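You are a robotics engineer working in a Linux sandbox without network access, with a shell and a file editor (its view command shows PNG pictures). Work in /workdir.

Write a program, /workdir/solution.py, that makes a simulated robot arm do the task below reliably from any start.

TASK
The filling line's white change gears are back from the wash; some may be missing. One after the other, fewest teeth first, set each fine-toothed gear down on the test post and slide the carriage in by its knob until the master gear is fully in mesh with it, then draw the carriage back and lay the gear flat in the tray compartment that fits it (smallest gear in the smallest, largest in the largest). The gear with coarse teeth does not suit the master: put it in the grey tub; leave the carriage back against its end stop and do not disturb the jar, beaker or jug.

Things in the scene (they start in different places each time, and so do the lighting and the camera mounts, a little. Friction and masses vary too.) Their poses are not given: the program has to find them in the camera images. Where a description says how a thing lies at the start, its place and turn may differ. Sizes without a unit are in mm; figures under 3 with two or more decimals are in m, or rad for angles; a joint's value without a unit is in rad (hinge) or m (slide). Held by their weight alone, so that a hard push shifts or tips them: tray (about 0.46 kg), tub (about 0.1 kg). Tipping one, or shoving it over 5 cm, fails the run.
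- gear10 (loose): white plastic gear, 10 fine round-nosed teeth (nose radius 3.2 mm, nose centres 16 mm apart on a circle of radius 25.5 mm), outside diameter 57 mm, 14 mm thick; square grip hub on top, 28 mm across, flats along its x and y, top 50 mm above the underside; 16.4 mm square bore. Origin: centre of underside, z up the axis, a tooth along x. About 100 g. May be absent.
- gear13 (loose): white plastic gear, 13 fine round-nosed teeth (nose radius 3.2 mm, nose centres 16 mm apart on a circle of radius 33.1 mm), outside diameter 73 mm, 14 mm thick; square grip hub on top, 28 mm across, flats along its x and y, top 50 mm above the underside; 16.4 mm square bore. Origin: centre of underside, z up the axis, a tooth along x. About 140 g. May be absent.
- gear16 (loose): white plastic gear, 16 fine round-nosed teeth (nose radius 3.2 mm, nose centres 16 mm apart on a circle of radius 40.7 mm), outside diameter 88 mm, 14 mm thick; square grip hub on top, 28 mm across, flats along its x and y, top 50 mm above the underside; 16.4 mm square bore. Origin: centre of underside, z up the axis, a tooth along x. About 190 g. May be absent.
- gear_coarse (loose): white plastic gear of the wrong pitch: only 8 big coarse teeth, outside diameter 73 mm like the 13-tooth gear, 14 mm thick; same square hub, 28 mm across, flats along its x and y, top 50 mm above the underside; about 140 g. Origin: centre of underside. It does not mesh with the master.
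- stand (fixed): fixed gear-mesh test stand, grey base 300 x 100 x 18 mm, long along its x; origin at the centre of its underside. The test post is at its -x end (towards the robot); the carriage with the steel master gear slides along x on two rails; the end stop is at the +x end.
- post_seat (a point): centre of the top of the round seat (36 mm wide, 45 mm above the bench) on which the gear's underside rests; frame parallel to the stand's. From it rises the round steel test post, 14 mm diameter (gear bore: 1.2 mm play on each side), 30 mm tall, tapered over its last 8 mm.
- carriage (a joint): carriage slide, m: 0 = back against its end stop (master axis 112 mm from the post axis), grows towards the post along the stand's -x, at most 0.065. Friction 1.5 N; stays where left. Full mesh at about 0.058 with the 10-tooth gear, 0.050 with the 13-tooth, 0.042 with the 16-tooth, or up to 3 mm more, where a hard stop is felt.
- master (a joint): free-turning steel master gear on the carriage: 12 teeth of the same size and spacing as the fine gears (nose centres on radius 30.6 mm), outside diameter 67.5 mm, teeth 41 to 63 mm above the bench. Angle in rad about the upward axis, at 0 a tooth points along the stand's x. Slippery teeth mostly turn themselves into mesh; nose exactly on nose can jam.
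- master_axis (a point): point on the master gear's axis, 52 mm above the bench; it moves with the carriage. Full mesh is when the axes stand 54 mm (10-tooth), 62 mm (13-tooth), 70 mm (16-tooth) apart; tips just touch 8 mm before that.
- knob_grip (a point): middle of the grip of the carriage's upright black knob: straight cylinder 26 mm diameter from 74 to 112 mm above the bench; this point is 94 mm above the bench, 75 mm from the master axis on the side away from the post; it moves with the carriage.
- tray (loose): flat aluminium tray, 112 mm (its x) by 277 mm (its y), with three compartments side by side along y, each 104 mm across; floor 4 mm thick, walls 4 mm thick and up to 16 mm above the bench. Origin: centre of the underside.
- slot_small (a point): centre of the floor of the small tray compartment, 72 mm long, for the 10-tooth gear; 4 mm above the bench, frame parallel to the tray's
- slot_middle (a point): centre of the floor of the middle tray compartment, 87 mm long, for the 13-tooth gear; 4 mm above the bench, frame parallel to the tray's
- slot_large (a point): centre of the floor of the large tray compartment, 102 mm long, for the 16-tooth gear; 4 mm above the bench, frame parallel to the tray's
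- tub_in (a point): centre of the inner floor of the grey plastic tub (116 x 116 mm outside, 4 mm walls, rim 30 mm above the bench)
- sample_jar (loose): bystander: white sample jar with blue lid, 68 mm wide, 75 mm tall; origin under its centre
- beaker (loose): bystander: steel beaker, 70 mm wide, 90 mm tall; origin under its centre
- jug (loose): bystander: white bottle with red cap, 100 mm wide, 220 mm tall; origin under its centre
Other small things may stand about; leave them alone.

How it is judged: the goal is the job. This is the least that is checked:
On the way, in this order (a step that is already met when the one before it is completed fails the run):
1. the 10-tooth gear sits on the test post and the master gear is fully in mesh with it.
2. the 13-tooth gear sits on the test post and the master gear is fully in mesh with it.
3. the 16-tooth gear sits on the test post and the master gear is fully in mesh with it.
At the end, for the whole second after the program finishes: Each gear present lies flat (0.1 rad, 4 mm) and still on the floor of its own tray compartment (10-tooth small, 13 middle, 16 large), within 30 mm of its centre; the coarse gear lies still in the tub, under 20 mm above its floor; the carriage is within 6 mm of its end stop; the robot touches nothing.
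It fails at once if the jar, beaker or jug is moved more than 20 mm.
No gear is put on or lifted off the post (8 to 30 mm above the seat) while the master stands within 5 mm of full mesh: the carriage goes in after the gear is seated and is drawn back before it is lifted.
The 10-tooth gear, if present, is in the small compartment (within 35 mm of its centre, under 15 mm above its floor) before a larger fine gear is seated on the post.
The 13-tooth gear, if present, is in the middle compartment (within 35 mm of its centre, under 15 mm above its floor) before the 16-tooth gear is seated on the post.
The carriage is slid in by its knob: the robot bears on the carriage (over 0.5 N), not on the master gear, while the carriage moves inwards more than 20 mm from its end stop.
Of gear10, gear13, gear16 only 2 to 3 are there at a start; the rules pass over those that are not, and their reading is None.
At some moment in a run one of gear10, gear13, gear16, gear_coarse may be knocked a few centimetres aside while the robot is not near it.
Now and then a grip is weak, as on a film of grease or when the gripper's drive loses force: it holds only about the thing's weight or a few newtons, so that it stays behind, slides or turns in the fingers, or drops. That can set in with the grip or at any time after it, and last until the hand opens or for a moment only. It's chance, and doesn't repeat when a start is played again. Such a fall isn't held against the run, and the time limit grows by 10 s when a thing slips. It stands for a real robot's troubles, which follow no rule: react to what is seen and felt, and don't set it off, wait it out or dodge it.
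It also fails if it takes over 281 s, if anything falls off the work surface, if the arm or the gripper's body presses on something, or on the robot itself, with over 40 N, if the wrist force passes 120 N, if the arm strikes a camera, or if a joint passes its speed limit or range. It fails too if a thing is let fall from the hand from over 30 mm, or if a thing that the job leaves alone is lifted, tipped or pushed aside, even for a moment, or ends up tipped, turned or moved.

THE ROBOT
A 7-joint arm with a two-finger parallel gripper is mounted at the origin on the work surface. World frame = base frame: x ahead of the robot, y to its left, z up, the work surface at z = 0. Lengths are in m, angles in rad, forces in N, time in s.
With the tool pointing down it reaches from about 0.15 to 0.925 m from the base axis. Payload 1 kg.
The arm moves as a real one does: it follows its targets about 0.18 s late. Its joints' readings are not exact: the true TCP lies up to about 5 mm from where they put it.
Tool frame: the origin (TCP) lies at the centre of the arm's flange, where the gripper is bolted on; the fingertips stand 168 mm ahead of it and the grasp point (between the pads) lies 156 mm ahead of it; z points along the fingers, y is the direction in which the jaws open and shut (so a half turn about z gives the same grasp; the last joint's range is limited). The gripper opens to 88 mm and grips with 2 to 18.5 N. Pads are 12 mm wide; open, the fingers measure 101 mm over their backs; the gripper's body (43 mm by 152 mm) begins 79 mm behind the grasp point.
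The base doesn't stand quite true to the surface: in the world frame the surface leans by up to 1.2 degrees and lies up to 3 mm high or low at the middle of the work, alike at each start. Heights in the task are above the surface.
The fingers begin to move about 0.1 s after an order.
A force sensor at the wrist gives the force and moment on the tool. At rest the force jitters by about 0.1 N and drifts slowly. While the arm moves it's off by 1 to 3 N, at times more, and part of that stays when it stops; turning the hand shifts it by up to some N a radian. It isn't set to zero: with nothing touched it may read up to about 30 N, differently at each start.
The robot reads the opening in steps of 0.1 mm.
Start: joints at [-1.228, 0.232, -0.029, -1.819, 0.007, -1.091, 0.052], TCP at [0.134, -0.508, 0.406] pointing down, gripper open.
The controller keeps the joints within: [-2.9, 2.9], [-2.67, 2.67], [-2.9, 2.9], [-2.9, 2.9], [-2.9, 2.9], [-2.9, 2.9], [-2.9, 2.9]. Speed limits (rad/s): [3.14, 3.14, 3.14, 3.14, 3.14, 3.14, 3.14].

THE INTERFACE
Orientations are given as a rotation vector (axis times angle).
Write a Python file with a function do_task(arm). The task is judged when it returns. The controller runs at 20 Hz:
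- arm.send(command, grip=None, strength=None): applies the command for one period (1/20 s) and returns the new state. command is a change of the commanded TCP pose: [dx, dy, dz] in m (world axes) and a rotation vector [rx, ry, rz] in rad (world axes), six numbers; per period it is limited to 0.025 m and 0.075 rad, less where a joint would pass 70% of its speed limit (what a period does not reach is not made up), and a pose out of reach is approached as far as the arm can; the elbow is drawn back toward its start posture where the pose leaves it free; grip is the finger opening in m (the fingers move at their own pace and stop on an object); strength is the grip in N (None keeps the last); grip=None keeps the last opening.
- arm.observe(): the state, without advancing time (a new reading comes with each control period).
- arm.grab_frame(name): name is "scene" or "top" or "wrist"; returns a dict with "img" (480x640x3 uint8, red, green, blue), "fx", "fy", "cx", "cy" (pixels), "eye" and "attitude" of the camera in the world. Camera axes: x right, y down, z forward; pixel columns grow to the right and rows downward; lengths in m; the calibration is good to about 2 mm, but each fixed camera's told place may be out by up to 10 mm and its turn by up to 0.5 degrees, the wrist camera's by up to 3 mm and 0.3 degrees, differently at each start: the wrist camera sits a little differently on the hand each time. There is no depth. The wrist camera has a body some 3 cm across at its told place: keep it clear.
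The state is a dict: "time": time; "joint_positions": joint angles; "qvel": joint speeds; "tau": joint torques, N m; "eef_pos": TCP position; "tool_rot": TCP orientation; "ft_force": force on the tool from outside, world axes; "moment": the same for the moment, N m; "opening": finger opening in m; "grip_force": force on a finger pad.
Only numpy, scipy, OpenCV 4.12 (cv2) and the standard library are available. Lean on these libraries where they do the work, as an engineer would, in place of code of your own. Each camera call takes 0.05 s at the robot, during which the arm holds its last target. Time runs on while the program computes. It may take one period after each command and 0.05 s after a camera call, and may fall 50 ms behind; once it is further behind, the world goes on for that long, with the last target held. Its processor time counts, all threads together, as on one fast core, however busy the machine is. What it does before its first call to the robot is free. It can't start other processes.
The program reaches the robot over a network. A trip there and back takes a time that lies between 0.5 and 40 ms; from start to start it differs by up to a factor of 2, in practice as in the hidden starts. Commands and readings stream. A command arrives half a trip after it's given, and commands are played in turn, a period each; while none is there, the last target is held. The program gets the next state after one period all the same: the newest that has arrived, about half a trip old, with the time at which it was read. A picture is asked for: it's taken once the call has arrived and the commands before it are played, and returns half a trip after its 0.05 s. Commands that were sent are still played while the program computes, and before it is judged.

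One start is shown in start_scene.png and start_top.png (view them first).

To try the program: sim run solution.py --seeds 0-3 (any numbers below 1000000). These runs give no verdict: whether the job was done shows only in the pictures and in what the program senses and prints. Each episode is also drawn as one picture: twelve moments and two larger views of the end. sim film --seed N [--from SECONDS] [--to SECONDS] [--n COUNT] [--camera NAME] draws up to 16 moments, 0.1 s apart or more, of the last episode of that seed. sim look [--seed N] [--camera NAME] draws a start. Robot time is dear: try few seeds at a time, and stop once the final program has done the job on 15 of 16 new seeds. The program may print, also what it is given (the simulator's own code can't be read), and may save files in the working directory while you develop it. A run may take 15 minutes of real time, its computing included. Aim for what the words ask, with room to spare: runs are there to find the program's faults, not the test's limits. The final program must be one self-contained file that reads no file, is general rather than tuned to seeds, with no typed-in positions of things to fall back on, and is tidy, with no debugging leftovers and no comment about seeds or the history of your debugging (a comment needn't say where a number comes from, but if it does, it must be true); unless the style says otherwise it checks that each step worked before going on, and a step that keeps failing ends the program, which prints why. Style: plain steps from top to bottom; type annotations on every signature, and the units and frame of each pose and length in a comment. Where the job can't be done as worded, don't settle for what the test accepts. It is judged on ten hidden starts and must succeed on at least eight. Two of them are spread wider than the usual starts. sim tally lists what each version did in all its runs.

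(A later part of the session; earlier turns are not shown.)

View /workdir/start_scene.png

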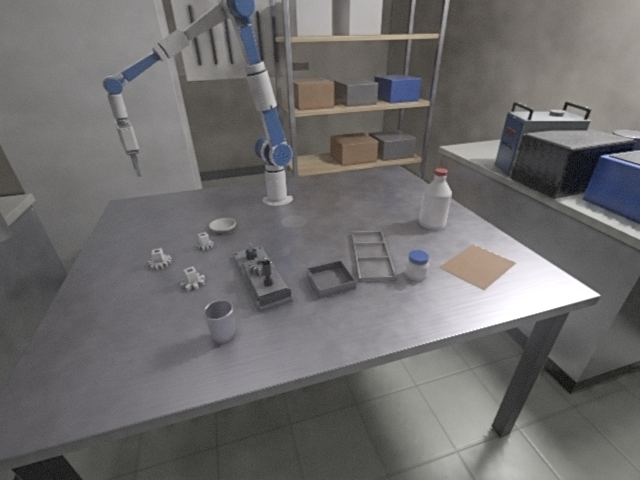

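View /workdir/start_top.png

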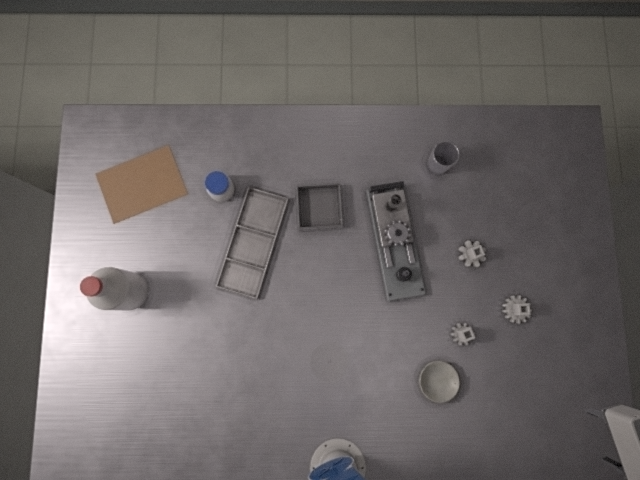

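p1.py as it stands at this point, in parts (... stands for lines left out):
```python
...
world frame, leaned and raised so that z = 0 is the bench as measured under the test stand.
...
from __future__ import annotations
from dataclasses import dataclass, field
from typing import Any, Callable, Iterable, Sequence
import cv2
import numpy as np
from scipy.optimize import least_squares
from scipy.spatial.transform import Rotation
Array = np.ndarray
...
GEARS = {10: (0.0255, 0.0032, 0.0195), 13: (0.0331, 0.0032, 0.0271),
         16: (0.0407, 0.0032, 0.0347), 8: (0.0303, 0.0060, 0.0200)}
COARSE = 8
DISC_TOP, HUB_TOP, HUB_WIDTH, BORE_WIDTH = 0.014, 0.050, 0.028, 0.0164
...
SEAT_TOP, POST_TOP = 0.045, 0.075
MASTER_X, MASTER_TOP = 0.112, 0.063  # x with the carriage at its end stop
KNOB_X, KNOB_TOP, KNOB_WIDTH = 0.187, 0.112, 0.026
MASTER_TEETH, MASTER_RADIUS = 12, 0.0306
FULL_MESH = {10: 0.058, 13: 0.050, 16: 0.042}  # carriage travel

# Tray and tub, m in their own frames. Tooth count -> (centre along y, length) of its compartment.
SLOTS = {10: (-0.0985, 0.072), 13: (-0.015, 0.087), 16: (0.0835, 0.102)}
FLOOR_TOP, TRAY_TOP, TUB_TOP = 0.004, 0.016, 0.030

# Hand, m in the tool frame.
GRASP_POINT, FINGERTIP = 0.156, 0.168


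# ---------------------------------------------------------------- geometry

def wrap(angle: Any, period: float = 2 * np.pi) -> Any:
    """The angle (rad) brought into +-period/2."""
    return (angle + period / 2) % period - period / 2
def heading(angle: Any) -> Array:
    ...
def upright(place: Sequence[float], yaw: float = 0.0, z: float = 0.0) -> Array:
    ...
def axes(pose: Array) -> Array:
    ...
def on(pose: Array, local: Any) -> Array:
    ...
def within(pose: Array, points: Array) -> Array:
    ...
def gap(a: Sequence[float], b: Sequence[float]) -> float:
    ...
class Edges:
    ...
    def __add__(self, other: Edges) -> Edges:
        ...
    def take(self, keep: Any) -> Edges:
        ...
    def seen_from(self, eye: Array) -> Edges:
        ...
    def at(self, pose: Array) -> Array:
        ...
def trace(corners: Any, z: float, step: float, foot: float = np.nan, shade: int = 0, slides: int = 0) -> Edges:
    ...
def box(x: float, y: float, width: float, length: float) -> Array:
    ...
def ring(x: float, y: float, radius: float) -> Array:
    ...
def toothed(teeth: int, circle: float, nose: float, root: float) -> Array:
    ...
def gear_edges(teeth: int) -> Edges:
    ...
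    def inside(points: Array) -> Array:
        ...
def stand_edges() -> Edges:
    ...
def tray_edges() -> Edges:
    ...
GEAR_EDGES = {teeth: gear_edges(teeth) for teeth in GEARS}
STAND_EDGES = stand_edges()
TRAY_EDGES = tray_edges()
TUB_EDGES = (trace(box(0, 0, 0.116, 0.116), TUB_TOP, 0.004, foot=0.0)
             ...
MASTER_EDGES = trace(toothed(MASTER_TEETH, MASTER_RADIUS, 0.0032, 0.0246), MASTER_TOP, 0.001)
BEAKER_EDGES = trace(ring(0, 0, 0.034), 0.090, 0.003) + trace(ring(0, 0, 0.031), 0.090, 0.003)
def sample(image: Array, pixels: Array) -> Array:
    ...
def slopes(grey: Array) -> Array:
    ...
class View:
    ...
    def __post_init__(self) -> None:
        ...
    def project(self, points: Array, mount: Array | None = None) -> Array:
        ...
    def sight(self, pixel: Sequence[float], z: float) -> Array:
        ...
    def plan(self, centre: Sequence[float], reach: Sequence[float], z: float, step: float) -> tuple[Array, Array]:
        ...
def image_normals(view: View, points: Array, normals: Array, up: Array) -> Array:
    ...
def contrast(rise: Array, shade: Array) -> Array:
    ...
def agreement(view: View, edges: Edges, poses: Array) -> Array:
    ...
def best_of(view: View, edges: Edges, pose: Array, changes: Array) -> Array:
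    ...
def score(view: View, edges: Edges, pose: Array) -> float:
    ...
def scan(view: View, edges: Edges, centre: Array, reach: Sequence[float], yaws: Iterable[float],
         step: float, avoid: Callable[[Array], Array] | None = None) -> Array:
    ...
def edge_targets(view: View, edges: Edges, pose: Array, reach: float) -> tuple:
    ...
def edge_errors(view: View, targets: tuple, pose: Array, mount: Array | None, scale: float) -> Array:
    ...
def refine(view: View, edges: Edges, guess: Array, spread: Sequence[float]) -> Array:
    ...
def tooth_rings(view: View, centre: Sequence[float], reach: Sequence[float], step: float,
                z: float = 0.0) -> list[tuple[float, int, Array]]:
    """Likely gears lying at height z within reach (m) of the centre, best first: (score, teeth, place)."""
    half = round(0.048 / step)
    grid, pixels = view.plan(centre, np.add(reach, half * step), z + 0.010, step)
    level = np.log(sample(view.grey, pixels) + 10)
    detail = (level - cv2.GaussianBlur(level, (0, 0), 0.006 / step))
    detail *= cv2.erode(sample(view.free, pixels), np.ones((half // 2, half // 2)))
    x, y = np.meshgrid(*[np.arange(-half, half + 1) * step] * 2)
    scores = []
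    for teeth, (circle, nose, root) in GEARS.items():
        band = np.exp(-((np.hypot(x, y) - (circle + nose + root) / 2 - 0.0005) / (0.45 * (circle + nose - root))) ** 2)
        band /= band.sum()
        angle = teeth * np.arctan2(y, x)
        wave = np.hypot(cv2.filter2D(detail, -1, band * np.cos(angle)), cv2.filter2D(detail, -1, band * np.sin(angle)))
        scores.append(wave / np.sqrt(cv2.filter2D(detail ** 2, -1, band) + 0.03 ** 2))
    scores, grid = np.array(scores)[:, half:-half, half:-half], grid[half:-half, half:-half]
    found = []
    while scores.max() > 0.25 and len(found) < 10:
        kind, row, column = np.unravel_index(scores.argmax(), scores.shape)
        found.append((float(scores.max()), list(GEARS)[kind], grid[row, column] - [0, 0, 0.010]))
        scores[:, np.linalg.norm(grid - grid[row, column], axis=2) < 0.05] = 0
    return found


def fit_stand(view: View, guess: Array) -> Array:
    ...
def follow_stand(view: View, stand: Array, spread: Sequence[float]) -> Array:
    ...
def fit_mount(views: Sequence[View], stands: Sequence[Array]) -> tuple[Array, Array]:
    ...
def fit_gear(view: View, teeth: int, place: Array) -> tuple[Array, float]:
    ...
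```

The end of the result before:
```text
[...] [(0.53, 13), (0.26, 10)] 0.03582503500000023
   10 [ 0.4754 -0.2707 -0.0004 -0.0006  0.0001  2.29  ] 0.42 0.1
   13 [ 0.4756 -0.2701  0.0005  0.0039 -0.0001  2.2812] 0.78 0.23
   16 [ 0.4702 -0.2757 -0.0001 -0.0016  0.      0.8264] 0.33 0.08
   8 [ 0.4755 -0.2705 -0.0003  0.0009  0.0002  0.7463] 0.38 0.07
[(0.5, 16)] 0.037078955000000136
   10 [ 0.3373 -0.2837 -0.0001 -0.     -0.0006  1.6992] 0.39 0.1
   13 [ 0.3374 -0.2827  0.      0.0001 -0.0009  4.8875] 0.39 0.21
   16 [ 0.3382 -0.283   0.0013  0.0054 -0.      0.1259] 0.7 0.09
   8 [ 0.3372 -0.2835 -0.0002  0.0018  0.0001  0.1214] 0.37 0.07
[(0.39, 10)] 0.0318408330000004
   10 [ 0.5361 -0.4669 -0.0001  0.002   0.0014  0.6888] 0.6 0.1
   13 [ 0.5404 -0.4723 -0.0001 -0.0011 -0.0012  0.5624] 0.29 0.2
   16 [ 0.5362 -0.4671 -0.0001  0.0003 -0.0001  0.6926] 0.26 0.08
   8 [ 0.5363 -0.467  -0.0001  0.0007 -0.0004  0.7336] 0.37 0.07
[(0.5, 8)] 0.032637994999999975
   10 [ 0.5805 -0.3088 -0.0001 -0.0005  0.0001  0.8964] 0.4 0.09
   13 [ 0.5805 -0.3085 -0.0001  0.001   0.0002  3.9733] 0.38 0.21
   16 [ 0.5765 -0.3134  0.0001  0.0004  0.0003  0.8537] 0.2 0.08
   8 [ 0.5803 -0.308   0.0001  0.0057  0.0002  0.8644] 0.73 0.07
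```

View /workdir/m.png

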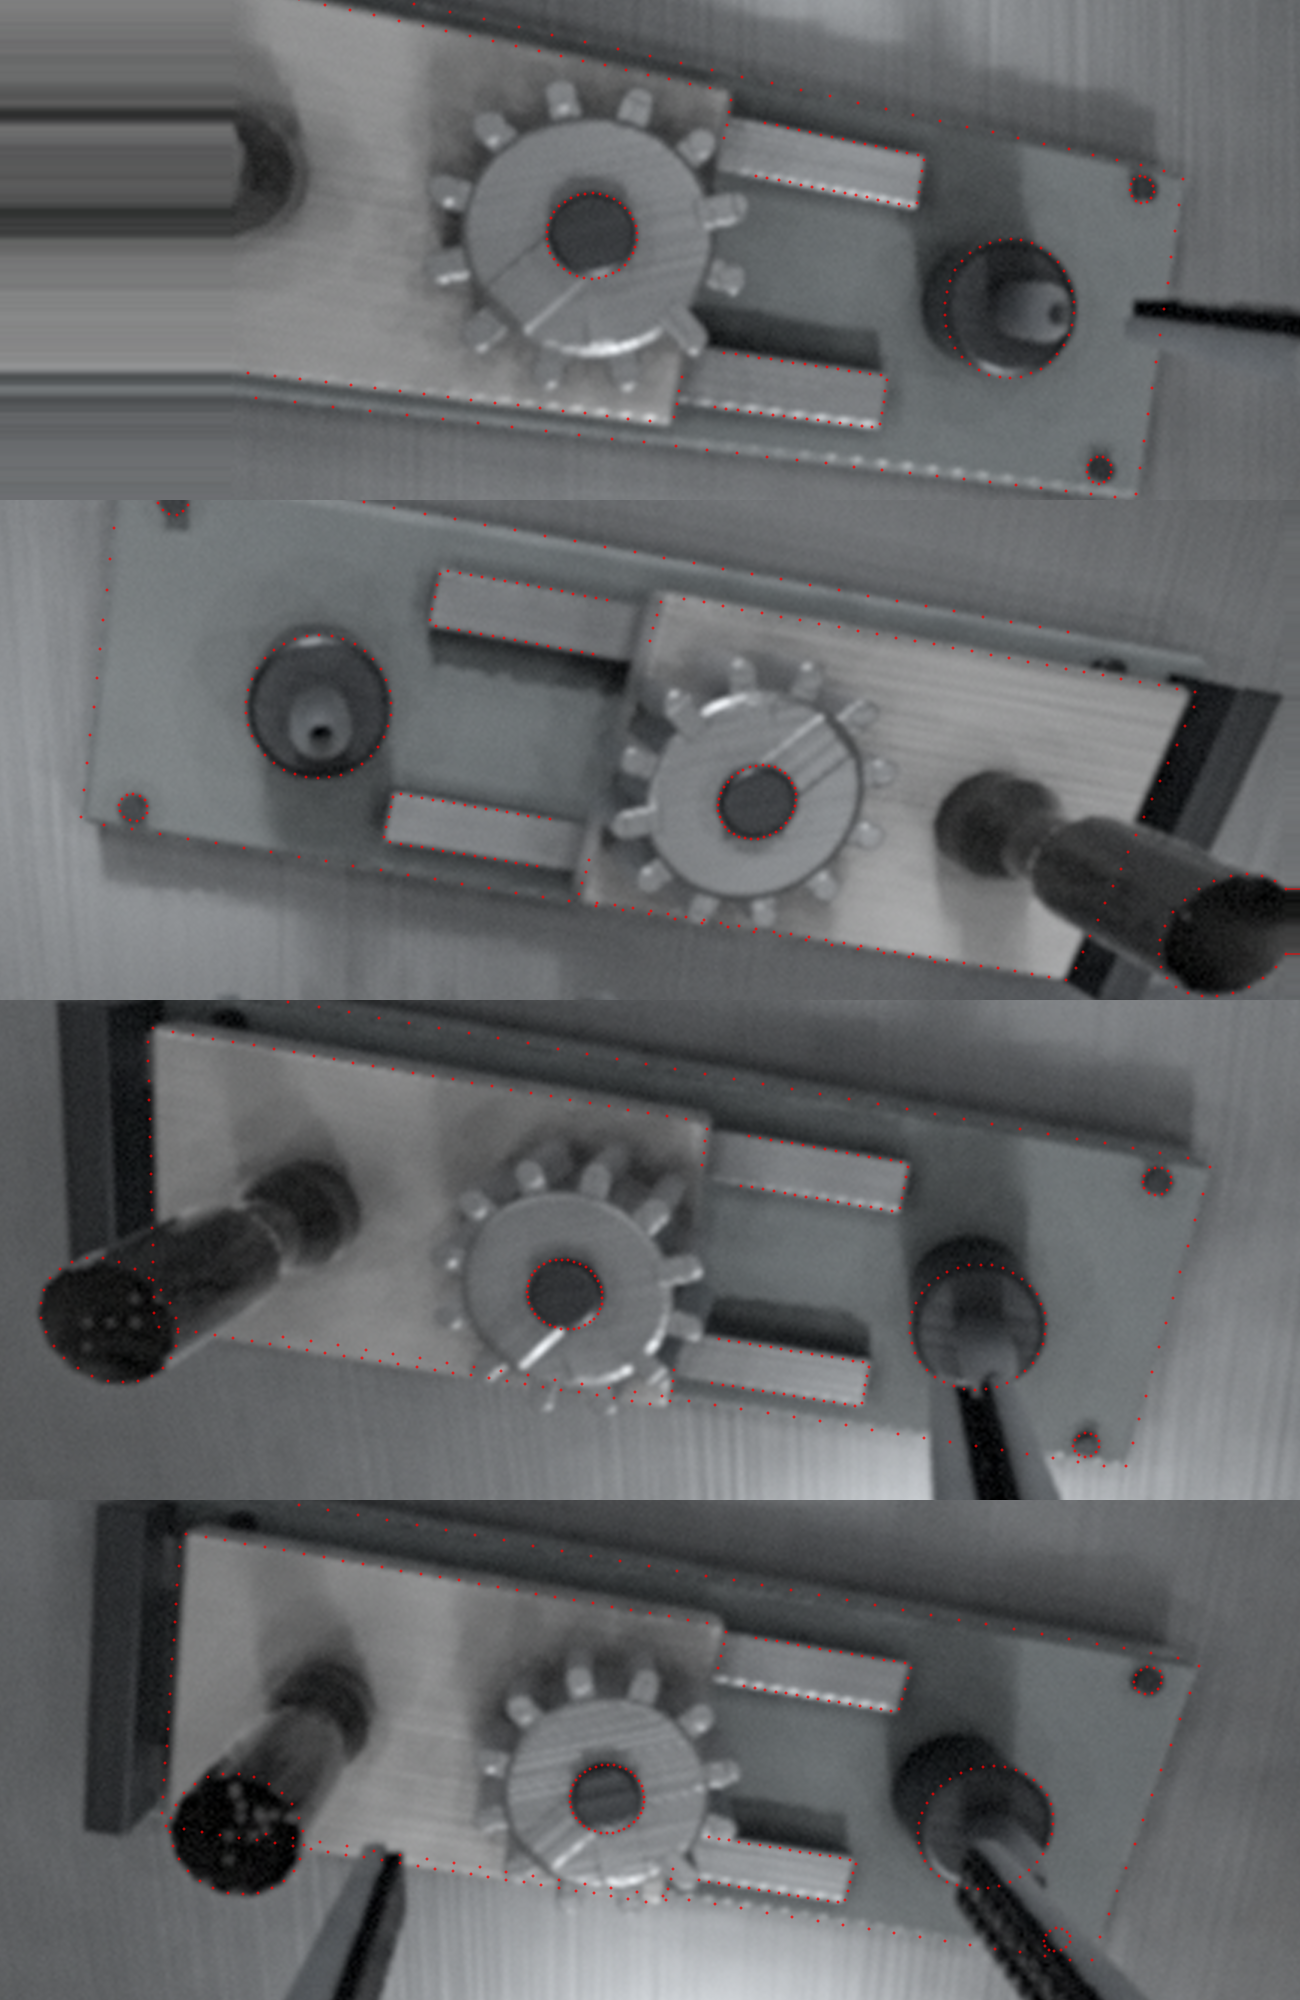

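```bash
cd /workdir; cat > p2.py <<'E'


def coloured_top(view: View, hue: int, z: float, width: float) -> Array | None:
    """Place (m) of the round lid of this hue (0 to 180), height and width (m), if it is in the picture."""
    grid, pixels = view.plan(WORK_CENTRE, np.add(WORK_REACH, (0.0, 0.2)), z, 0.002)
    hsv = cv2.cvtColor(np.uint8(sample(view.colour, pixels)), cv2.COLOR_RGB2HSV)
    mask = (abs(wrap(hsv[..., 0].astype(float) - hue, 180)) < (6 if hue == 0 else 15)) & (hsv[..., 1] > 75)
    fill = cv2.blur(np.float32(mask), (round(width / 0.002),) * 2)
    _, best, _, (column, row) = cv2.minMaxLoc(fill)
    return grid[row, column] if best > 0.3 else None


# ---------------------------------------------------------------- the robot

class Failure(Exception):
    """The job cannot go on."""


class Retry(Exception):
    """A step did not work and may be tried again."""


class Robot:
    """Moves the hand frame: origin at the grasp point, z up the fingers, x towards the wrist camera."""

    def __init__(self, arm: Any) -> None:
        self.arm = arm
        self.state = arm.observe()
        self.bench = np.zeros(6)  # pose of the bench frame in the world frame
        self.mount = np.zeros(6)  # correction of the wrist camera's pose in its own frame (m, rad)
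        self.target = self.pose()
        self.carrying = False

    def pose(self) -> Array:
        """The hand's measured pose, with its yaw within half a turn of straight out from the base."""
        tool = Rotation.from_rotvec(self.state["tool_rot"]).as_matrix()
        pose = relative(self.bench, as_pose(self.state["eef_pos"] + GRASP_POINT * tool[:, 2], tool @ FLIP))
        pose[5] = bearing(pose) + wrap(pose[5] - bearing(pose))
        return pose

    def step(self, pose: Array) -> None:
        """Command the pose for one period."""
        old, new = (compose(self.bench, p) for p in (self.target, pose))
        shift = on(new, [0, 0, GRASP_POINT]) - on(old, [0, 0, GRASP_POINT])
        self.state = self.arm.send(np.r_[shift, Rotation.from_matrix(axes(new) @ axes(old).T).as_rotvec()])
        self.target = pose
        if self.carrying and self.state["opening"] < HUB_WIDTH - 0.005:
            self.carrying = False
            raise Retry("the gear slipped out of the fingers")

    def move(self, goal: Array, speed: float = 0.35) -> None:
        """Go straight to the goal at no more than the speed (m/s), starting and stopping smoothly."""
        start, change = self.target, goal - self.target
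        periods = max(np.linalg.norm(change[:3]) / speed, np.linalg.norm(change[3:]) / TURN_SPEED) / PERIOD
        if periods < 0.02:
            return
        pace = np.convolve(np.ones(int(periods) + 1), np.hanning(8)[1:-1])
        for share in np.cumsum(pace) / pace.sum():
            self.step(start + share * change)

    def move_z(self, z: float, speed: float = 0.25) -> None:
        """Go straight up or down to the height (m) at the speed (m/s)."""
        self.move(np.r_[self.target[:2], z, self.target[3:]], speed)

    def settle(self) -> None:
        """Wait for the arm to stand still."""
        for count in range(30):
            self.step(self.target)
            if count >= 3 and np.abs(self.state["qvel"]).max() < 0.008:
                break

    def arrive(self) -> None:
        """Stand still in free air and count the next move from where the hand really is."""
        self.settle()
        self.target = self.pose()

    def force(self) -> Array:
        """Force on the hand (N, bench axes), with the sensor's offset still in it."""
        return self.state["ft_force"] @ axes(self.bench)

    def feel(self, direction: Array, stages: Sequence[tuple[float, float]], limit: float,
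             give: float = 0.0) -> bool:
        """Move along the unit direction until the limit (N) pushes back; True if it did.

        Each stage is (distance from the start in m, speed in m/s). The hand yields sideways by give (m/s per N).
        """
        self.settle()
        rest, gone = self.force(), 0.0
        for distance, speed in [*stages, *[(None, 0.0)] * 5]:
            while True:
                load = self.force() - rest
                if -load @ direction > limit:
                    lead = (self.target - self.pose())[:3] @ direction
                    self.step(self.target - np.r_[direction * lead, 0, 0, 0])
                    return True
                side = load - (load @ direction) * direction
                side *= max(0.0, 1 - 2.0 / (np.linalg.norm(side) + 1e-6))
                advance = 0.0 if distance is None else np.clip(distance - gone, 0, speed * PERIOD)
                gone += advance
                self.step(self.target + np.r_[direction * advance + side * give * PERIOD, 0, 0, 0])
                if distance is None or gone >= distance - 1e-9:
                    break
        return False

    def fingers(self, opening: float, wait: bool = True) -> float:
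        """Send the fingers to the opening (m); returns the opening at which they stop."""
        self.carrying = False
        self.state = self.arm.send(np.zeros(6), opening, GRIP)
        readings = []
        while wait and len(readings) < 40 and (len(readings) < 6 or np.ptp(readings[-3:]) > 0.00025):
            self.step(self.target)
            readings.append(self.state["opening"])
        return self.state["opening"]

    def look(self, camera: str = "wrist", frames: int = 1) -> View:
        """The mean of some pictures from the camera, taken with the arm at rest."""
        self.settle()
        shots = [self.arm.grab_frame(camera) for _ in range(frames)]
        shot, colour = shots[-1], np.mean([s["img"] for s in shots], 0, dtype=np.float32)
        eye = within(self.bench, shot["eye"])
        turn = axes(self.bench).T @ Rotation.from_rotvec(shot["attitude"]).as_matrix()
        lens = np.array([shot["fx"], shot["fy"]]), np.array([shot["cx"], shot["cy"]])
        if camera != "wrist":
            return View(colour, *lens, eye, turn)
        view = View(colour, *lens, eye + turn @ self.mount[:3], turn @ Rotation.from_rotvec(self.mount[3:]).as_matrix())
        for side in (-1, 1):
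            corners = (FINGER_CORNERS + [0, self.state["opening"] / 2, 0]) * [1, side, 1]
            cv2.fillConvexPoly(view.free, cv2.convexHull(np.int32(view.project(on(self.pose(), corners)))), 0)
        view.free[HAND_ROW:] = 0
        view.slope *= view.free[..., None]
        return view


# ---------------------------------------------------------------- the layout and moving through it

@dataclass
class Layout:
    """What is known of the bench."""
    park: Array  # hand pose that leaves the top camera a clear view
    stand: Array  # pose at the foot of the post, then the carriage's travel (m)
    tray: Array
    tub: Array
    bystanders: list[Array]  # upright cylinders: x, y, radius, top (m)
    top_error: Array = field(default_factory=lambda: np.zeros(3))  # add to places seen from the top (m)
    gears: dict[int, Array] = field(default_factory=dict)  # tooth count -> pose where last seen or left
    master_yaw: float = 0.0  # direction of one of the master gear's teeth

    def obstacles(self) -> Array:
        """Everything that stands tall, as upright cylinders: x, y, radius, top (m)."""
        travel = self.stand[6]
        parts = [(0.0, 0.008, POST_TOP), (MASTER_X - travel, 0.034, 0.066), (KNOB_X - travel, 0.014, KNOB_TOP)]
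        return np.array([np.r_[on(self.stand, [x, 0, 0])[:2], radius, top] for x, radius, top in parts]
                        + self.bystanders)

    def fixtures(self, places: Array, margin: float) -> Array:
        """Which places (m) lie on the stand, tray or tub or within the margin (m) of them."""
        return (covers(self.stand, STAND_SIZE, places, margin) | covers(self.tray, TRAY_SIZE, places, margin)
                | covers(self.tub, TUB_SIZE, places, margin))


def covers(pose: Array, size: Sequence[float], places: Array, margin: float) -> Array:
    """Which places lie within the margin of a thing's footprint: centre along x, width, length (all m)."""
    local = within(pose, places)
    return (abs(local[..., 0] - size[0]) < size[1] / 2 + margin) & (abs(local[..., 1]) < size[2] / 2 + margin)


def clearances(layout: Layout, poses: Array, parts: Array) -> tuple[Array, Array]:
    """Per hand pose, hand part and obstacle: the gap sideways, and the hand's height to pass over it (m)."""
    obstacles = layout.obstacles()
    centres = (poses[:, :2] @ [1, 1j])[:, None] + np.outer(np.exp(1j * poses[:, 5]), parts[:, :2] @ [1, 1j])
    sideways = abs(centres[..., None] - obstacles[:, :2] @ [1, 1j]) - parts[:, 2:3] - obstacles[:, 2]
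    return sideways, np.broadcast_to(obstacles[:, 3] - parts[:, 3:4], sideways.shape)


def passing_height(layout: Layout, start: Array, goal: Array, parts: Array) -> float:
    """Lowest safe height (m) of the hand on the straight way from start to goal."""
    sideways, over = clearances(layout, np.linspace(start, goal, 60), parts)
    return max(LOWEST_PASS - parts[:, 3].min(), np.max(over + 0.012, where=sideways < 0.015, initial=0.0))


def pick_goal(robot: Robot, layout: Layout, goals: Iterable[Array], parts: Array = HAND) -> Array:
    """Of equally useful hand poses, the one with room around it, a low way there and little turning."""
    def cost(goal: Array) -> float:
        sideways, over = clearances(layout, goal[None], HAND)
        crowding = np.sum(np.maximum(0.03 - sideways, 0) ** 2, where=over + 0.01 > goal[2])
        twist = max(abs(goal[5] - bearing(goal)) - MAX_TWIST, 0.0)
        return (100 * twist + 5000 * crowding + 20 * passing_height(layout, robot.target, goal, parts)
                + abs(goal[5] - robot.target[5]))

    return min((np.r_[g[:5], bearing(g) + wrap(g[5] - bearing(g))] for g in goals), key=cost)


def travel(robot: Robot, layout: Layout, goal: Array, parts: Array = HAND) -> None:
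    """Go to the goal over whatever stands in the way: up, across, and down."""
    height = passing_height(layout, robot.target, goal, parts)
    robot.move_z(max(robot.target[2], height))
    robot.move(np.r_[goal[:2], max(goal[2], height), goal[3:]])
    robot.move(goal, 0.25)
    robot.arrive()


def look_at(robot: Robot, layout: Layout, place: Array, height: float, yaws: Iterable[float] | None = None) -> View:
    """Wrist picture from nearly straight above the place (m), with the hand at the height (m)."""
    yaws = robot.target[5] + np.radians(np.arange(0, 360, 15)) if yaws is None else yaws
    travel(robot, layout, pick_goal(robot, layout, (upright(place - 0.055 * heading(y), y, height) for y in yaws)))
    return robot.look()


# ---------------------------------------------------------------- finding things

def survey_from_top(robot: Robot) -> tuple[Layout, View]:
    """Rough poses of the stand, tray, tub and bystanders from the top camera."""
    view = robot.look("top", 3)

    def find(name: str, edges: Edges, degrees: Array, avoid: Callable[[Array], Array] | None) -> Array:
        pose = scan(view, edges, WORK_CENTRE, WORK_REACH, np.radians(degrees), 0.003, avoid)
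        pose = scan(view, edges, pose[:3], (0.012, 0.012), pose[5] + np.radians(np.arange(-3, 4)), 0.002)
        if score(view, edges, pose) < 0.35:
            raise Failure(f"the {name} is not to be seen from the top")
        return pose

    stand = find("stand", STAND_EDGES, np.arange(-75, 76, 3), None)
    tray = find("tray", TRAY_EDGES, np.arange(0, 360, 4), lambda p: covers(stand, STAND_SIZE, p, 0.04))
    tub = find("tub", TUB_EDGES, np.arange(0, 90, 6),
               lambda p: covers(stand, STAND_SIZE, p, 0.04) | covers(tray, TRAY_SIZE, p, 0.04))
    layout = Layout(robot.pose(), np.r_[stand, 0.0], tray, tub, [])
    jug, jar = coloured_top(view, 0, 0.215, 0.04), coloured_top(view, 112, 0.072, 0.06)
    if jug is not None:
        layout.bystanders.append(np.r_[jug[:2], 0.05, 0.22])
    if jar is not None:
        layout.bystanders.append(np.r_[jar[:2], 0.035, 0.075])
    for _ in range(2):
        rim = scan(view, BEAKER_EDGES, WORK_CENTRE, np.add(WORK_REACH, 0.05), [0.0], 0.002,
                   lambda p: layout.fixtures(p, 0.02) | near_bystander(layout, p))
        if score(view, BEAKER_EDGES, rim) > 0.55:
            layout.bystanders.append(np.r_[rim[:2], 0.035, 0.09])
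    return layout, view


def near_bystander(layout: Layout, places: Array) -> Array:
    """Which places (m) are too close to a bystander for anything else to stand there."""
    return np.any([np.linalg.norm(places[..., :2] - b[:2], axis=-1) < b[2] + 0.015 for b in layout.bystanders]
                  + [np.zeros(places.shape[:-1], bool)], 0)


def measure_stand(robot: Robot, layout: Layout) -> None:
    """Fit the stand and the wrist camera's mount to three views, and lay the bench frame under the stand."""
    rough, views, stands = layout.stand[:6], [], []
    for turn, height in ((-np.pi / 2, 0.15), (0.0, 0.20), (np.pi / 2, 0.15)):
        guess = stands[-1][:6] if stands else rough
        view = look_at(robot, layout, on(guess, [0.09, 0, 0]), height, [guess[5] + turn])
        stand = fit_stand(view, guess)
        if score(view, STAND_EDGES, stand) > 0.45:
            views.append(view)
            stands.append(stand)
    if len(views) < 2:
        raise Failure("the stand does not show clearly in the wrist camera")
    stand, robot.mount = fit_mount(views, stands)
    robot.bench = np.r_[stand[:3] - axes(stand * [0, 0, 0, 1, 1, 0, 0]) @ [*stand[:2], 0], stand[3:5], 0]
    robot.target = robot.pose()
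    layout.stand = np.r_[upright(stand, stand[5]), stand[6]]
    layout.top_error = layout.stand[:3] - rough[:3]
    for thing in (layout.tray, layout.tub, *layout.bystanders):
        thing[:2] += layout.top_error[:2]
    layout.master_yaw = master_yaw(robot.look(), layout.stand)


def master_yaw(view: View, stand: Array) -> float:
    """Direction (rad) of one of the master gear's teeth."""
    turns = np.outer(np.linspace(0, 2 * np.pi / MASTER_TEETH, 30, endpoint=False), [0, 0, 0, 0, 0, 1])
    return best_of(view, MASTER_EDGES, upright(on(stand, [MASTER_X - stand[6], 0, 0])), turns)[5]


def measure_vessel(robot: Robot, layout: Layout, name: str, edges: Edges, rough: Array) -> Array:
    """Exact pose of the tray or tub."""
    for height, yaws in ((0.20, rough[5] + np.array([0, np.pi])), (0.26, None)):
        view = look_at(robot, layout, rough[:3], height, yaws)
        pose = scan(view, edges, rough[:3], (0.035, 0.035), rough[5] + np.radians(np.arange(-6, 7)), 0.0015)
        pose = refine(view, edges, pose, [0.003, 0.003, 0.001, 0.002, 0.002, 0.02])
        if score(view, edges, pose) > 0.45:
            return pose
    raise Failure(f"the {name} does not show clearly in the wrist camera")


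def gears_in(view: View, place: Array, reach: float) -> dict[int, Array]:
    """Poses, by tooth count, of the gears that lie level with the place and within reach of it (m)."""
    found = {}
    for strength, teeth, centre in tooth_rings(view, place, (reach, reach), 0.001, place[2])[:5]:
        if teeth not in found and strength > 0.3:
            pose, fit = fit_gear(view, teeth, centre)
            if fit > GOOD_GEAR:
                found[teeth] = pose
    return found


def take_stock(robot: Robot, layout: Layout, top: View) -> None:
    """Look closely at everything that seems toothed from the top, and note the gears."""
    spots = [place + layout.top_error for strength, _, place in tooth_rings(top, WORK_CENTRE, WORK_REACH, 0.002)
             if strength > 0.3]
    spots = [spot for spot in spots if not layout.fixtures(spot, 0.015) and not near_bystander(layout, spot)]
    for spot in spots[:6]:
        if len(layout.gears) < len(GEARS) and all(gap(spot, pose) > 0.045 for pose in layout.gears.values()):
            layout.gears |= gears_in(look_at(robot, layout, spot, 0.13), spot, 0.11)
    if COARSE not in layout.gears or len(layout.gears) < 3:
        raise Failure(f"too few gears found: only those with {sorted(layout.gears)} teeth")


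def find_gear(robot: Robot, layout: Layout, teeth: int) -> Array:
    """Pose of the gear from a close look where it should be."""
    last = layout.gears[teeth]
    for _ in range(3):
        pose = gears_in(look_at(robot, layout, last[:3], last[2] + 0.10), last[:3], 0.09).get(teeth)
        if pose is None:
            break
        layout.gears[teeth] = pose
        if gap(pose, last) < 0.03:
            return pose
        last = pose
    raise Failure(f"the {teeth}-tooth gear is lost")


# ---------------------------------------------------------------- handling gears

def with_gear(teeth: int, hold: Array) -> Array:
    """The hand's parts together with the gear, whose pose in the hand frame is hold."""
    return np.vstack([HAND, [hold[0], hold[1], sum(GEARS[teeth][:2]), hold[2]]])


def grasp(robot: Robot, layout: Layout, teeth: int) -> Array:
    """Find the gear and close on its hub; returns the gear's pose in the hand frame."""
    robot.fingers(OPEN, wait=False)
    gear = find_gear(robot, layout, teeth)
    goal = pick_goal(robot, layout, (upright(on(gear, [0, 0, GRIP_HEIGHT]), gear[5] + quarter * np.pi / 2,
                                             gear[2] + GRIP_HEIGHT) for quarter in range(4)))
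    travel(robot, layout, goal + [0, 0, 0.045, 0, 0, 0])
    robot.move(goal + [0, 0, 0.036, 0, 0, 0])
    if robot.feel(DOWN, [(0.008, 0.03), (0.036, 0.06)], 8.0):
        raise Retry("the fingers struck something on the way down")
    if abs(robot.fingers(0.0) - HUB_WIDTH) > 0.003:
        raise Retry("the fingers did not close on the hub")
    robot.carrying = True
    hold = relative(robot.pose(), gear)
    return np.r_[hold[0], 0.0, hold[2], 0.0, 0.0, np.pi / 2 * round(hold[5] / (np.pi / 2))]


def check_hold(robot: Robot, teeth: int, hold: Array) -> Array:
    """The gear's pose in the hand frame, measured anew with the wrist camera."""
    view, edges, hand = robot.look(), GEAR_EDGES[teeth], robot.pose()
    pose = refine(view, edges, compose(hand, hold), [0.002, 0.002, 0.003, 0.01, 0.01, 0.01])
    if score(view, edges, pose) < GOOD_GEAR:
        raise Retry("the gear has shifted in the fingers")
    return relative(hand, pose)


def lift(robot: Robot, teeth: int, hold: Array, rise: float) -> Array:
    """Raise the grasped gear by rise (m); returns its pose in the hand frame."""
    robot.move_z(robot.target[2] + rise, 0.08)
    return check_hold(robot, teeth, hold)


def hand_for(gear: Array, hold: Array) -> Array:
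    """The level hand pose that puts the held gear's underside at the gear pose."""
    yaw = gear[5] - hold[5]
    return upright(gear[:3] - on(upright((0, 0), yaw), hold[:3]), yaw, gear[2] - hold[2])


def release(robot: Robot) -> None:
    """Let go and draw the fingers up clear of the hub."""
    robot.fingers(OPEN)
    robot.move_z(robot.target[2] + 0.045)


def seat_on_post(robot: Robot, layout: Layout, teeth: int) -> None:
    """Put the gear on the post, turned so that its teeth face the master's gaps."""
    hold = lift(robot, teeth, grasp(robot, layout, teeth), 0.04)
    stand, parts = layout.stand, with_gear(teeth, hold)
    yaws = stand[5] + 2 * np.pi / teeth * (
        np.arange(teeth) + 0.5 - (layout.master_yaw - stand[5] - np.pi) * MASTER_TEETH / (2 * np.pi))
    above = pick_goal(robot, layout, (hand_for(upright(stand, yaw, POST_TOP + 0.012), hold) for yaw in yaws), parts)
    travel(robot, layout, above, parts)
    hold = check_hold(robot, teeth, hold)
    gear = upright(stand, above[5] + hold[5], POST_TOP + 0.004)
    robot.move(np.r_[hand_for(gear, hold)[:5], above[5]])
    depth = gear[2] - SEAT_TOP
    robot.feel(DOWN, [(0.014, 0.02), (depth - 0.004, 0.04), (depth + 0.005, 0.01)], 6.0, give=0.001)
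    if compose(robot.pose(), hold)[2] > SEAT_TOP + 0.004:
        raise Failure("the gear would not go down the post")
    layout.gears[teeth] = upright(stand, gear[5], SEAT_TOP)
    release(robot)


def lay_down(robot: Robot, layout: Layout, teeth: int, place: Array) -> None:
    """Take the gear from wherever it is and lay it on the floor at the place (m)."""
    hold = lift(robot, teeth, grasp(robot, layout, teeth), 0.042)
    parts = with_gear(teeth, hold)
    yaws = np.radians(np.arange(0, 360, 10))
    goal = pick_goal(robot, layout, (hand_for(upright(place, yaw, place[2]), hold) for yaw in yaws), parts)
    travel(robot, layout, goal + [0, 0, 0.035, 0, 0, 0], parts)
    hold = check_hold(robot, teeth, hold)
    gear = upright(place, goal[5] + hold[5], place[2])
    robot.move(np.r_[hand_for(gear, hold)[:5], goal[5]] + [0, 0, 0.018, 0, 0, 0])
    robot.feel(DOWN, [(0.013, 0.03), (0.026, 0.012)], 4.0)
    layout.gears[teeth] = gear
    release(robot)


# ---------------------------------------------------------------- the carriage

def read_stand(robot: Robot, layout: Layout) -> View:
    """Bring the stand's pose and the carriage's travel up to date from where the hand is."""
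    view = robot.look()
    stand = follow_stand(view, layout.stand, [0.0007, 0.0007, 0.0003, 0.001, 0.001, 0.001, 0.002])
    if score(view, STAND_EDGES, stand) < 0.35:
        raise Retry("the stand does not show clearly")
    layout.stand = np.r_[layout.stand[:6], stand[6]]
    return view


def take_knob(robot: Robot, layout: Layout) -> None:
    """Close the fingers on the knob, one before it and one behind."""
    robot.fingers(OPEN, wait=False)
    stand = layout.stand
    above = pick_goal(robot, layout, (upright(on(stand, [KNOB_X - stand[6], 0, 0]), stand[5] + turn, 0.14)
                                      for turn in (-np.pi / 2, np.pi / 2)))
    travel(robot, layout, above)
    read_stand(robot, layout)
    robot.move(upright(on(stand, [KNOB_X - layout.stand[6], 0, 0]), above[5], 0.13))
    if robot.feel(DOWN, [(0.008, 0.03), (0.13 - KNOB_GRIP_HEIGHT, 0.06)], 8.0):
        raise Retry("the fingers struck the knob")
    if abs(robot.fingers(0.0) - KNOB_WIDTH) > 0.004:
        raise Retry("the fingers did not close on the knob")


def slide(robot: Robot, layout: Layout, to: float, creep: float) -> tuple[float, View]:
    """Slide the held carriage to the stop expected at this travel (m), slowly for the last creep (m)."""
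    distance = to - layout.stand[6]
    direction = -np.sign(distance - 1e-9) * heading(layout.stand[5])
    robot.feel(direction, [(abs(distance) - creep, 0.05), (abs(distance) + 0.007, 0.012)], 7.0, give=0.0005)
    view = read_stand(robot, layout)
    return layout.stand[6], view


def draw_back(robot: Robot, layout: Layout) -> None:
    """Slide the held carriage against its end stop and let go of the knob."""
    position, view = slide(robot, layout, 0.0, 0.005)
    if position > 0.003:
        raise Retry("the carriage did not reach its end stop")
    layout.master_yaw = master_yaw(view, layout.stand)
    release(robot)


def mesh(robot: Robot, layout: Layout, teeth: int) -> None:
    """Slide the master gear into full mesh with the gear on the post, and back."""
    take_knob(robot, layout)
    position, _ = slide(robot, layout, FULL_MESH[teeth], 0.011)
    print(f"{teeth}-tooth gear: carriage stopped at {position * 1000:.1f} mm")
    draw_back(robot, layout)


def do_task(arm: Any) -> None:
    """Do the whole job."""
    robot = Robot(arm)
    robot.fingers(OPEN, wait=False)
    layout, top = survey_from_top(robot)
    measure_stand(robot, layout)
    layout.tray = measure_vessel(robot, layout, "tray", TRAY_EDGES, layout.tray)
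    layout.tub = measure_vessel(robot, layout, "tub", TUB_EDGES, layout.tub)
    take_stock(robot, layout, top)
    for teeth in sorted(set(layout.gears) - {COARSE}):
        seat_on_post(robot, layout, teeth)
        mesh(robot, layout, teeth)
        lay_down(robot, layout, teeth, on(layout.tray, [0, SLOTS[teeth][0], FLOOR_TOP]))
    lay_down(robot, layout, COARSE, on(layout.tub, [0, 0, FLOOR_TOP]))
E
python3 - <<'E'
s=open('p1.py').read()
s=s.replace('''# Hand, m in the tool frame.
GRASP_POINT, FINGERTIP = 0.156, 0.168
''','''# Footprints, m in each thing's own frame: centre along x, size along x, size along y.
STAND_SIZE, TRAY_SIZE, TUB_SIZE = (0.09, 0.3, 0.1), (0.0, 0.112, 0.277), (0.0, 0.116, 0.116)

# The part of the bench that is searched: its middle and how far it runs along x and y from there (m).
WORK_CENTRE, WORK_REACH = np.array([0.52, 0.0, 0.0]), (0.33, 0.6)

# The hand, m in the hand frame: origin at the grasp point, z up the fingers, x towards the wrist camera.
GRASP_POINT = 0.156  # below the flange
FLIP = np.diag([1.0, -1.0, -1.0])  # between the tool's axes and the hand frame's
HAND = np.array([  # fingers, body, camera and wrist as upright cylinders: x, y, radius, z of the bottom
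    *([0, y, 0.008, -0.012] for y in (-0.028, 0.028)),
    *([0, y, 0.024, 0.052] for y in (-0.062, -0.03, 0, 0.03, 0.062)),
    [0.04, 0.016, 0.025, 0.11], [0.08, 0.016, 0.025, 0.11], [0, 0, 0.055, 0.15]])
FINGER_CORNERS = np.array([[x, y, z] for x in (-0.010, 0.009) for y, z in
                           ((-0.002, -0.014), (0.008, -0.014), (-0.002, 0.06), (0.02, 0.06))])  # y from the pad
HAND_ROW = 398  # the wrist picture shows only the hand from this row down

PERIOD = 0.05
TURN_SPEED = 1.2  # rad/s
MAX_TWIST = 2.3  # rad of hand yaw either side of straight out; keeps the last joint within its range
DOWN = np.array([0.0, 0.0, -1.0])
OPEN, GRIP = 0.05, 18.5  # finger opening for hubs and knob (m), and grip (N)
GRIP_HEIGHT = 0.033  # grasp point above a gear's underside (m)
KNOB_GRIP_HEIGHT = 0.096  # m above the bench
LOWEST_PASS = 0.06  # nothing travels lower than this (m), which clears the gears and low things
GOOD_GEAR = 0.52  # least score at which a gear counts as recognised
''')
s=s.replace('''def gap(''','''def as_pose(place: Array, turn: Array) -> Array:
    """The pose with this place (m) and rotation matrix."""
    tilt = np.cross([0, 0, 1], turn[:, 2])
    lean = np.arctan2(np.linalg.norm(tilt), turn[2, 2])
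    tilt = tilt / np.sinc(lean / np.pi)
    level = Rotation.from_rotvec(-tilt).as_matrix() @ turn
    return np.r_[place, tilt[:2], np.arctan2(level[1, 0], level[0, 0])]


def compose(frame: Array, pose: Array) -> Array:
    """A pose given in the posed frame, in that frame's parent."""
    return as_pose(on(frame, pose[:3]), axes(frame) @ axes(pose))


def relative(frame: Array, pose: Array) -> Array:
    """The pose as seen in the posed frame."""
    return as_pose(within(frame, pose[:3]), axes(frame).T @ axes(pose))


def bearing(place: Array) -> float:
    """Direction (rad) of the place from the robot's base."""
    return float(np.arctan2(place[1], place[0]))


def gap(''')
s=s.replace("len(found) < 10","len(found) < 16")
open('solution.py','w').write(s+open('p2.py').read())
E
cat > dev.py <<'E'
import sys,time,pickle,functools,traceback,numpy as np
sys.path.insert(0,'/workdir')
import solution as S
np.set_printoptions(precision=4,suppress=True,linewidth=200)
L=dict(states=[],views=[],calls=[],frames=[]); T=[0.0]; depth=[0]; LAY=[None]
def wrapf(n,show=True):
    f=getattr(S,n)
    @functools.wraps(f)
    def g(*a,**k):
        t=T[0]
        for x in a:
            if isinstance(x,S.Layout): LAY[0]=x
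        try: r=f(*a,**k)
        except Exception as e: L['calls'].append(f'{t:6.1f}-{T[0]:6.1f} {n} !! {e}'); raise
        rr=r if not isinstance(r,tuple) else [x for x in r if not isinstance(x,S.View)]
        L['calls'].append(f'{t:6.1f}-{T[0]:6.1f} {n} {[x for x in a if isinstance(x,(int,str))]} v{len(L["views"])-1} '+(str(rr) if not isinstance(r,S.View) else '')); return r
    setattr(S,n,g)
for n in 'survey_from_top fit_stand fit_mount measure_vessel take_stock fit_gear fit_askew find_gear grasp check_hold seat_on_post lay_down take_knob slide mesh master_yaw follow_stand'.split():
    if hasattr(S,n): wrapf(n)
_look=S.Robot.look
def look(self,*a,**k):
    v=_look(self,*a,**k); L['views'].append(dict(t=T[0],colour=np.uint8(v.colour+.5),focal=v.focal,centre=v.centre,eye=v.eye,turn=v.turn,free=np.packbits(v.free>0),hand=self.pose(),bench=self.bench,mount=self.mount,opening=self.state['opening'])); return v
S.Robot.look=look
_feel=S.Robot.feel
def feel(self,*a,**k):
    t=T[0]; r=_feel(self,*a,**k); L['calls'].append(f'{t:6.1f}-{T[0]:6.1f}   feel {r} {self.pose()}'); return r
S.Robot.feel=feel
class Arm:
    def __init__(s,a): s.a=a
    def observe(s): return s.a.observe()
    def grab_frame(s,n): return s.a.grab_frame(n)
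    def send(s,c,grip=None,strength=None):
        st=s.a.send(c,grip,strength); T[0]=st['time']; L['states'].append((st,np.array(c),grip)); return st
def do_task(arm):
    try: S.do_task(Arm(arm))
    except Exception: print(traceback.format_exc()[-900:])
    name=f'runs/r_{time.time_ns()}'
    L['layout']=None if LAY[0] is None else dict(vars(LAY[0]))
    pickle.dump(L,open(name+'.pkl','wb')); open(name+'.txt','w').write('\n'.join(L['calls'])+'\n'); print(name)
E
mkdir -p runs; cat > go.sh <<'E'
#!/bin/bash
sim run ${2:-dev.py} --seeds $1 > log.txt; cat log.txt >> all_logs.txt
python3 - <<'P'
import re,os
t=open('log.txt').read(); print(re.sub(r'  peaks \(.*?\): ','  ',t))
for blk in re.split(r'(?m)^(?=seed \d+:)',t):
    m=re.match(r'seed (\d+):.*?(runs/r_\d+)',blk,re.S)
    if m:
        for e in ('.pkl','.txt'): os.rename(m[2]+e,f'runs/{m[1]}{e}')
P
E
chmod +x go.sh; time ./go.sh 0; cat runs/0.txt
```

```text
seed 0: ran (45.85 s, 3.03 s of it while the program computed)
  {'wrist_N': 2.12, 'joint_speed': 0.4}
  printed:
    Traceback (most recent call last):
      File "/workdir/dev.py", line 35, in do_task
        try: S.do_task(Arm(arm))
             ~~~~~~~~~^^^^^^^^^^
      File "/workdir/solution.py", line 932, in do_task
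        seat_on_post(robot, layout, teeth)
        ~~~~~~~~~~~~^^^^^^^^^^^^^^^^^^^^^^
      File "/workdir/dev.py", line 13, in g
        try: r=f(*a,**k)
               ~^^^^^^^^
      File "/workdir/solution.py", line 837, in seat_on_post
        hold = lift(robot, teeth, grasp(robot, layout, teeth), 0.04)
      File "/workdir/solution.py", line 820, in lift
        return check_hold(robot, teeth, hold)
      File "/workdir/dev.py", line 13, in g
        try: r=f(*a,**k)
               ~^^^^^^^^
      File "/workdir/solution.py", line 813, in check_hold
        raise Retry("the gear has shifted in the fingers")
    solution.Retry: the gear has shifted in the fingers
    
    runs/r_1799220049607179177
seed 0 drawn, picture: /workdir/pics/film_28_0.png
1 run

   0.0-   0.2 survey_from_top [] v0 [Layout(park=array([ 0.1343, -0.507 ,  0.2493,  0.0018,  0.0004, -1.312 ]), stand=array([ 0.457, -0.123,  0.   ,  0.   ,  0.   , -0.192,  0.   ]), tray=array([0.485 , 0.438 , 0.    , 0.    , 0.    , 4.3633]), tub=array([0.655 , 0.288 , 0.    , 0.    , 0.    , 1.3614]), bystanders=[array([0.504, 0.588, 0.05 , 0.22 ]), array([0.708, 0.478, 0.035, 0.075]), array([ 0.75 , -0.252,  0.035,  0.09 ])], top_error=array([0., 0., 0.]), gears={}, master_yaw=0.0)]
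   7.3-   7.3 follow_stand [] v1 [ 0.4576 -0.1269 -0.0063  0.0115 -0.0074 -0.1761  0.0084]
   7.3-   7.3 fit_stand [] v1 [ 0.4576 -0.1269 -0.0063  0.0115 -0.0074 -0.1761  0.0084]
  12.2-  12.2 follow_stand [] v2 [ 0.4567 -0.1271 -0.0042  0.0151 -0.0061 -0.1746  0.0086]
  12.2-  12.2 fit_stand [] v2 [ 0.4567 -0.1271 -0.0042  0.0151 -0.0061 -0.1746  0.0086]
  17.0-  17.0 follow_stand [] v3 [ 0.457  -0.1288 -0.0054  0.0117 -0.0016 -0.1734  0.0084]
  17.0-  17.0 fit_stand [] v3 [ 0.457  -0.1288 -0.0054  0.0117 -0.0016 -0.1734  0.0084]
  17.0-  17.0 fit_mount [] v3 [array([ 0.4573, -0.1278, -0.0057,  0.0149, -0.0056, -0.1741,  0.0084]), array([-0.0001, -0.0005, -0.0002,  0.001 ,  0.0011,  0.0003])]
  18.8-  18.8 master_yaw [] v4 0.22689280275926285
  18.8-  23.9 measure_vessel ['tray'] v5 [ 0.473   0.4376 -0.0014  0.0004  0.0001  4.3677]
  23.9-  25.5 measure_vessel ['tub'] v6 [ 0.6381  0.29    0.0027 -0.0001  0.0005  1.3697]
  31.0-  31.0 fit_gear [16] v7 [array([ 0.3387, -0.2836,  0.0011, -0.0008,  0.0044,  0.1255]), 0.7835813976627934]
  33.3-  33.3 fit_gear [13] v8 [array([ 0.4762, -0.2709,  0.0002, -0.0003,  0.0051,  2.2815]), 0.778840669405936]
  33.3-  33.3 fit_gear [8] v8 [array([ 0.5814, -0.3092, -0.0002, -0.0013,  0.0027,  0.8685]), 0.6449343273418864]
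  36.3-  36.3 fit_gear [10] v9 [array([ 0.5378, -0.468 ,  0.0004,  0.0004,  0.0032,  0.6938]), 0.7285266983845322]
  25.5-  36.3 take_stock [] v9 None
  37.5-  37.5 fit_gear [10] v10 [array([ 0.5378, -0.468 ,  0.0007,  0.0003,  0.0046,  0.6931]), 0.7327070358847878]
  36.6-  37.5 find_gear [10] v10 [ 0.5378 -0.468   0.0007  0.0003  0.0046  0.6931]
  40.3-  42.9   feel False [ 0.5378 -0.4678  0.0343  0.0006  0.0006  0.6931]
  36.3-  43.3 grasp [10] v10 [-0.0001  0.     -0.0331  0.      0.      0.    ]
  44.1-  44.4 check_hold !! the gear has shifted in the fingers
  36.3-  44.4 seat_on_post !! the gear has shifted in the fingers

real	1m12.054s
user	0m0.063s
sys	0m0.028s
```

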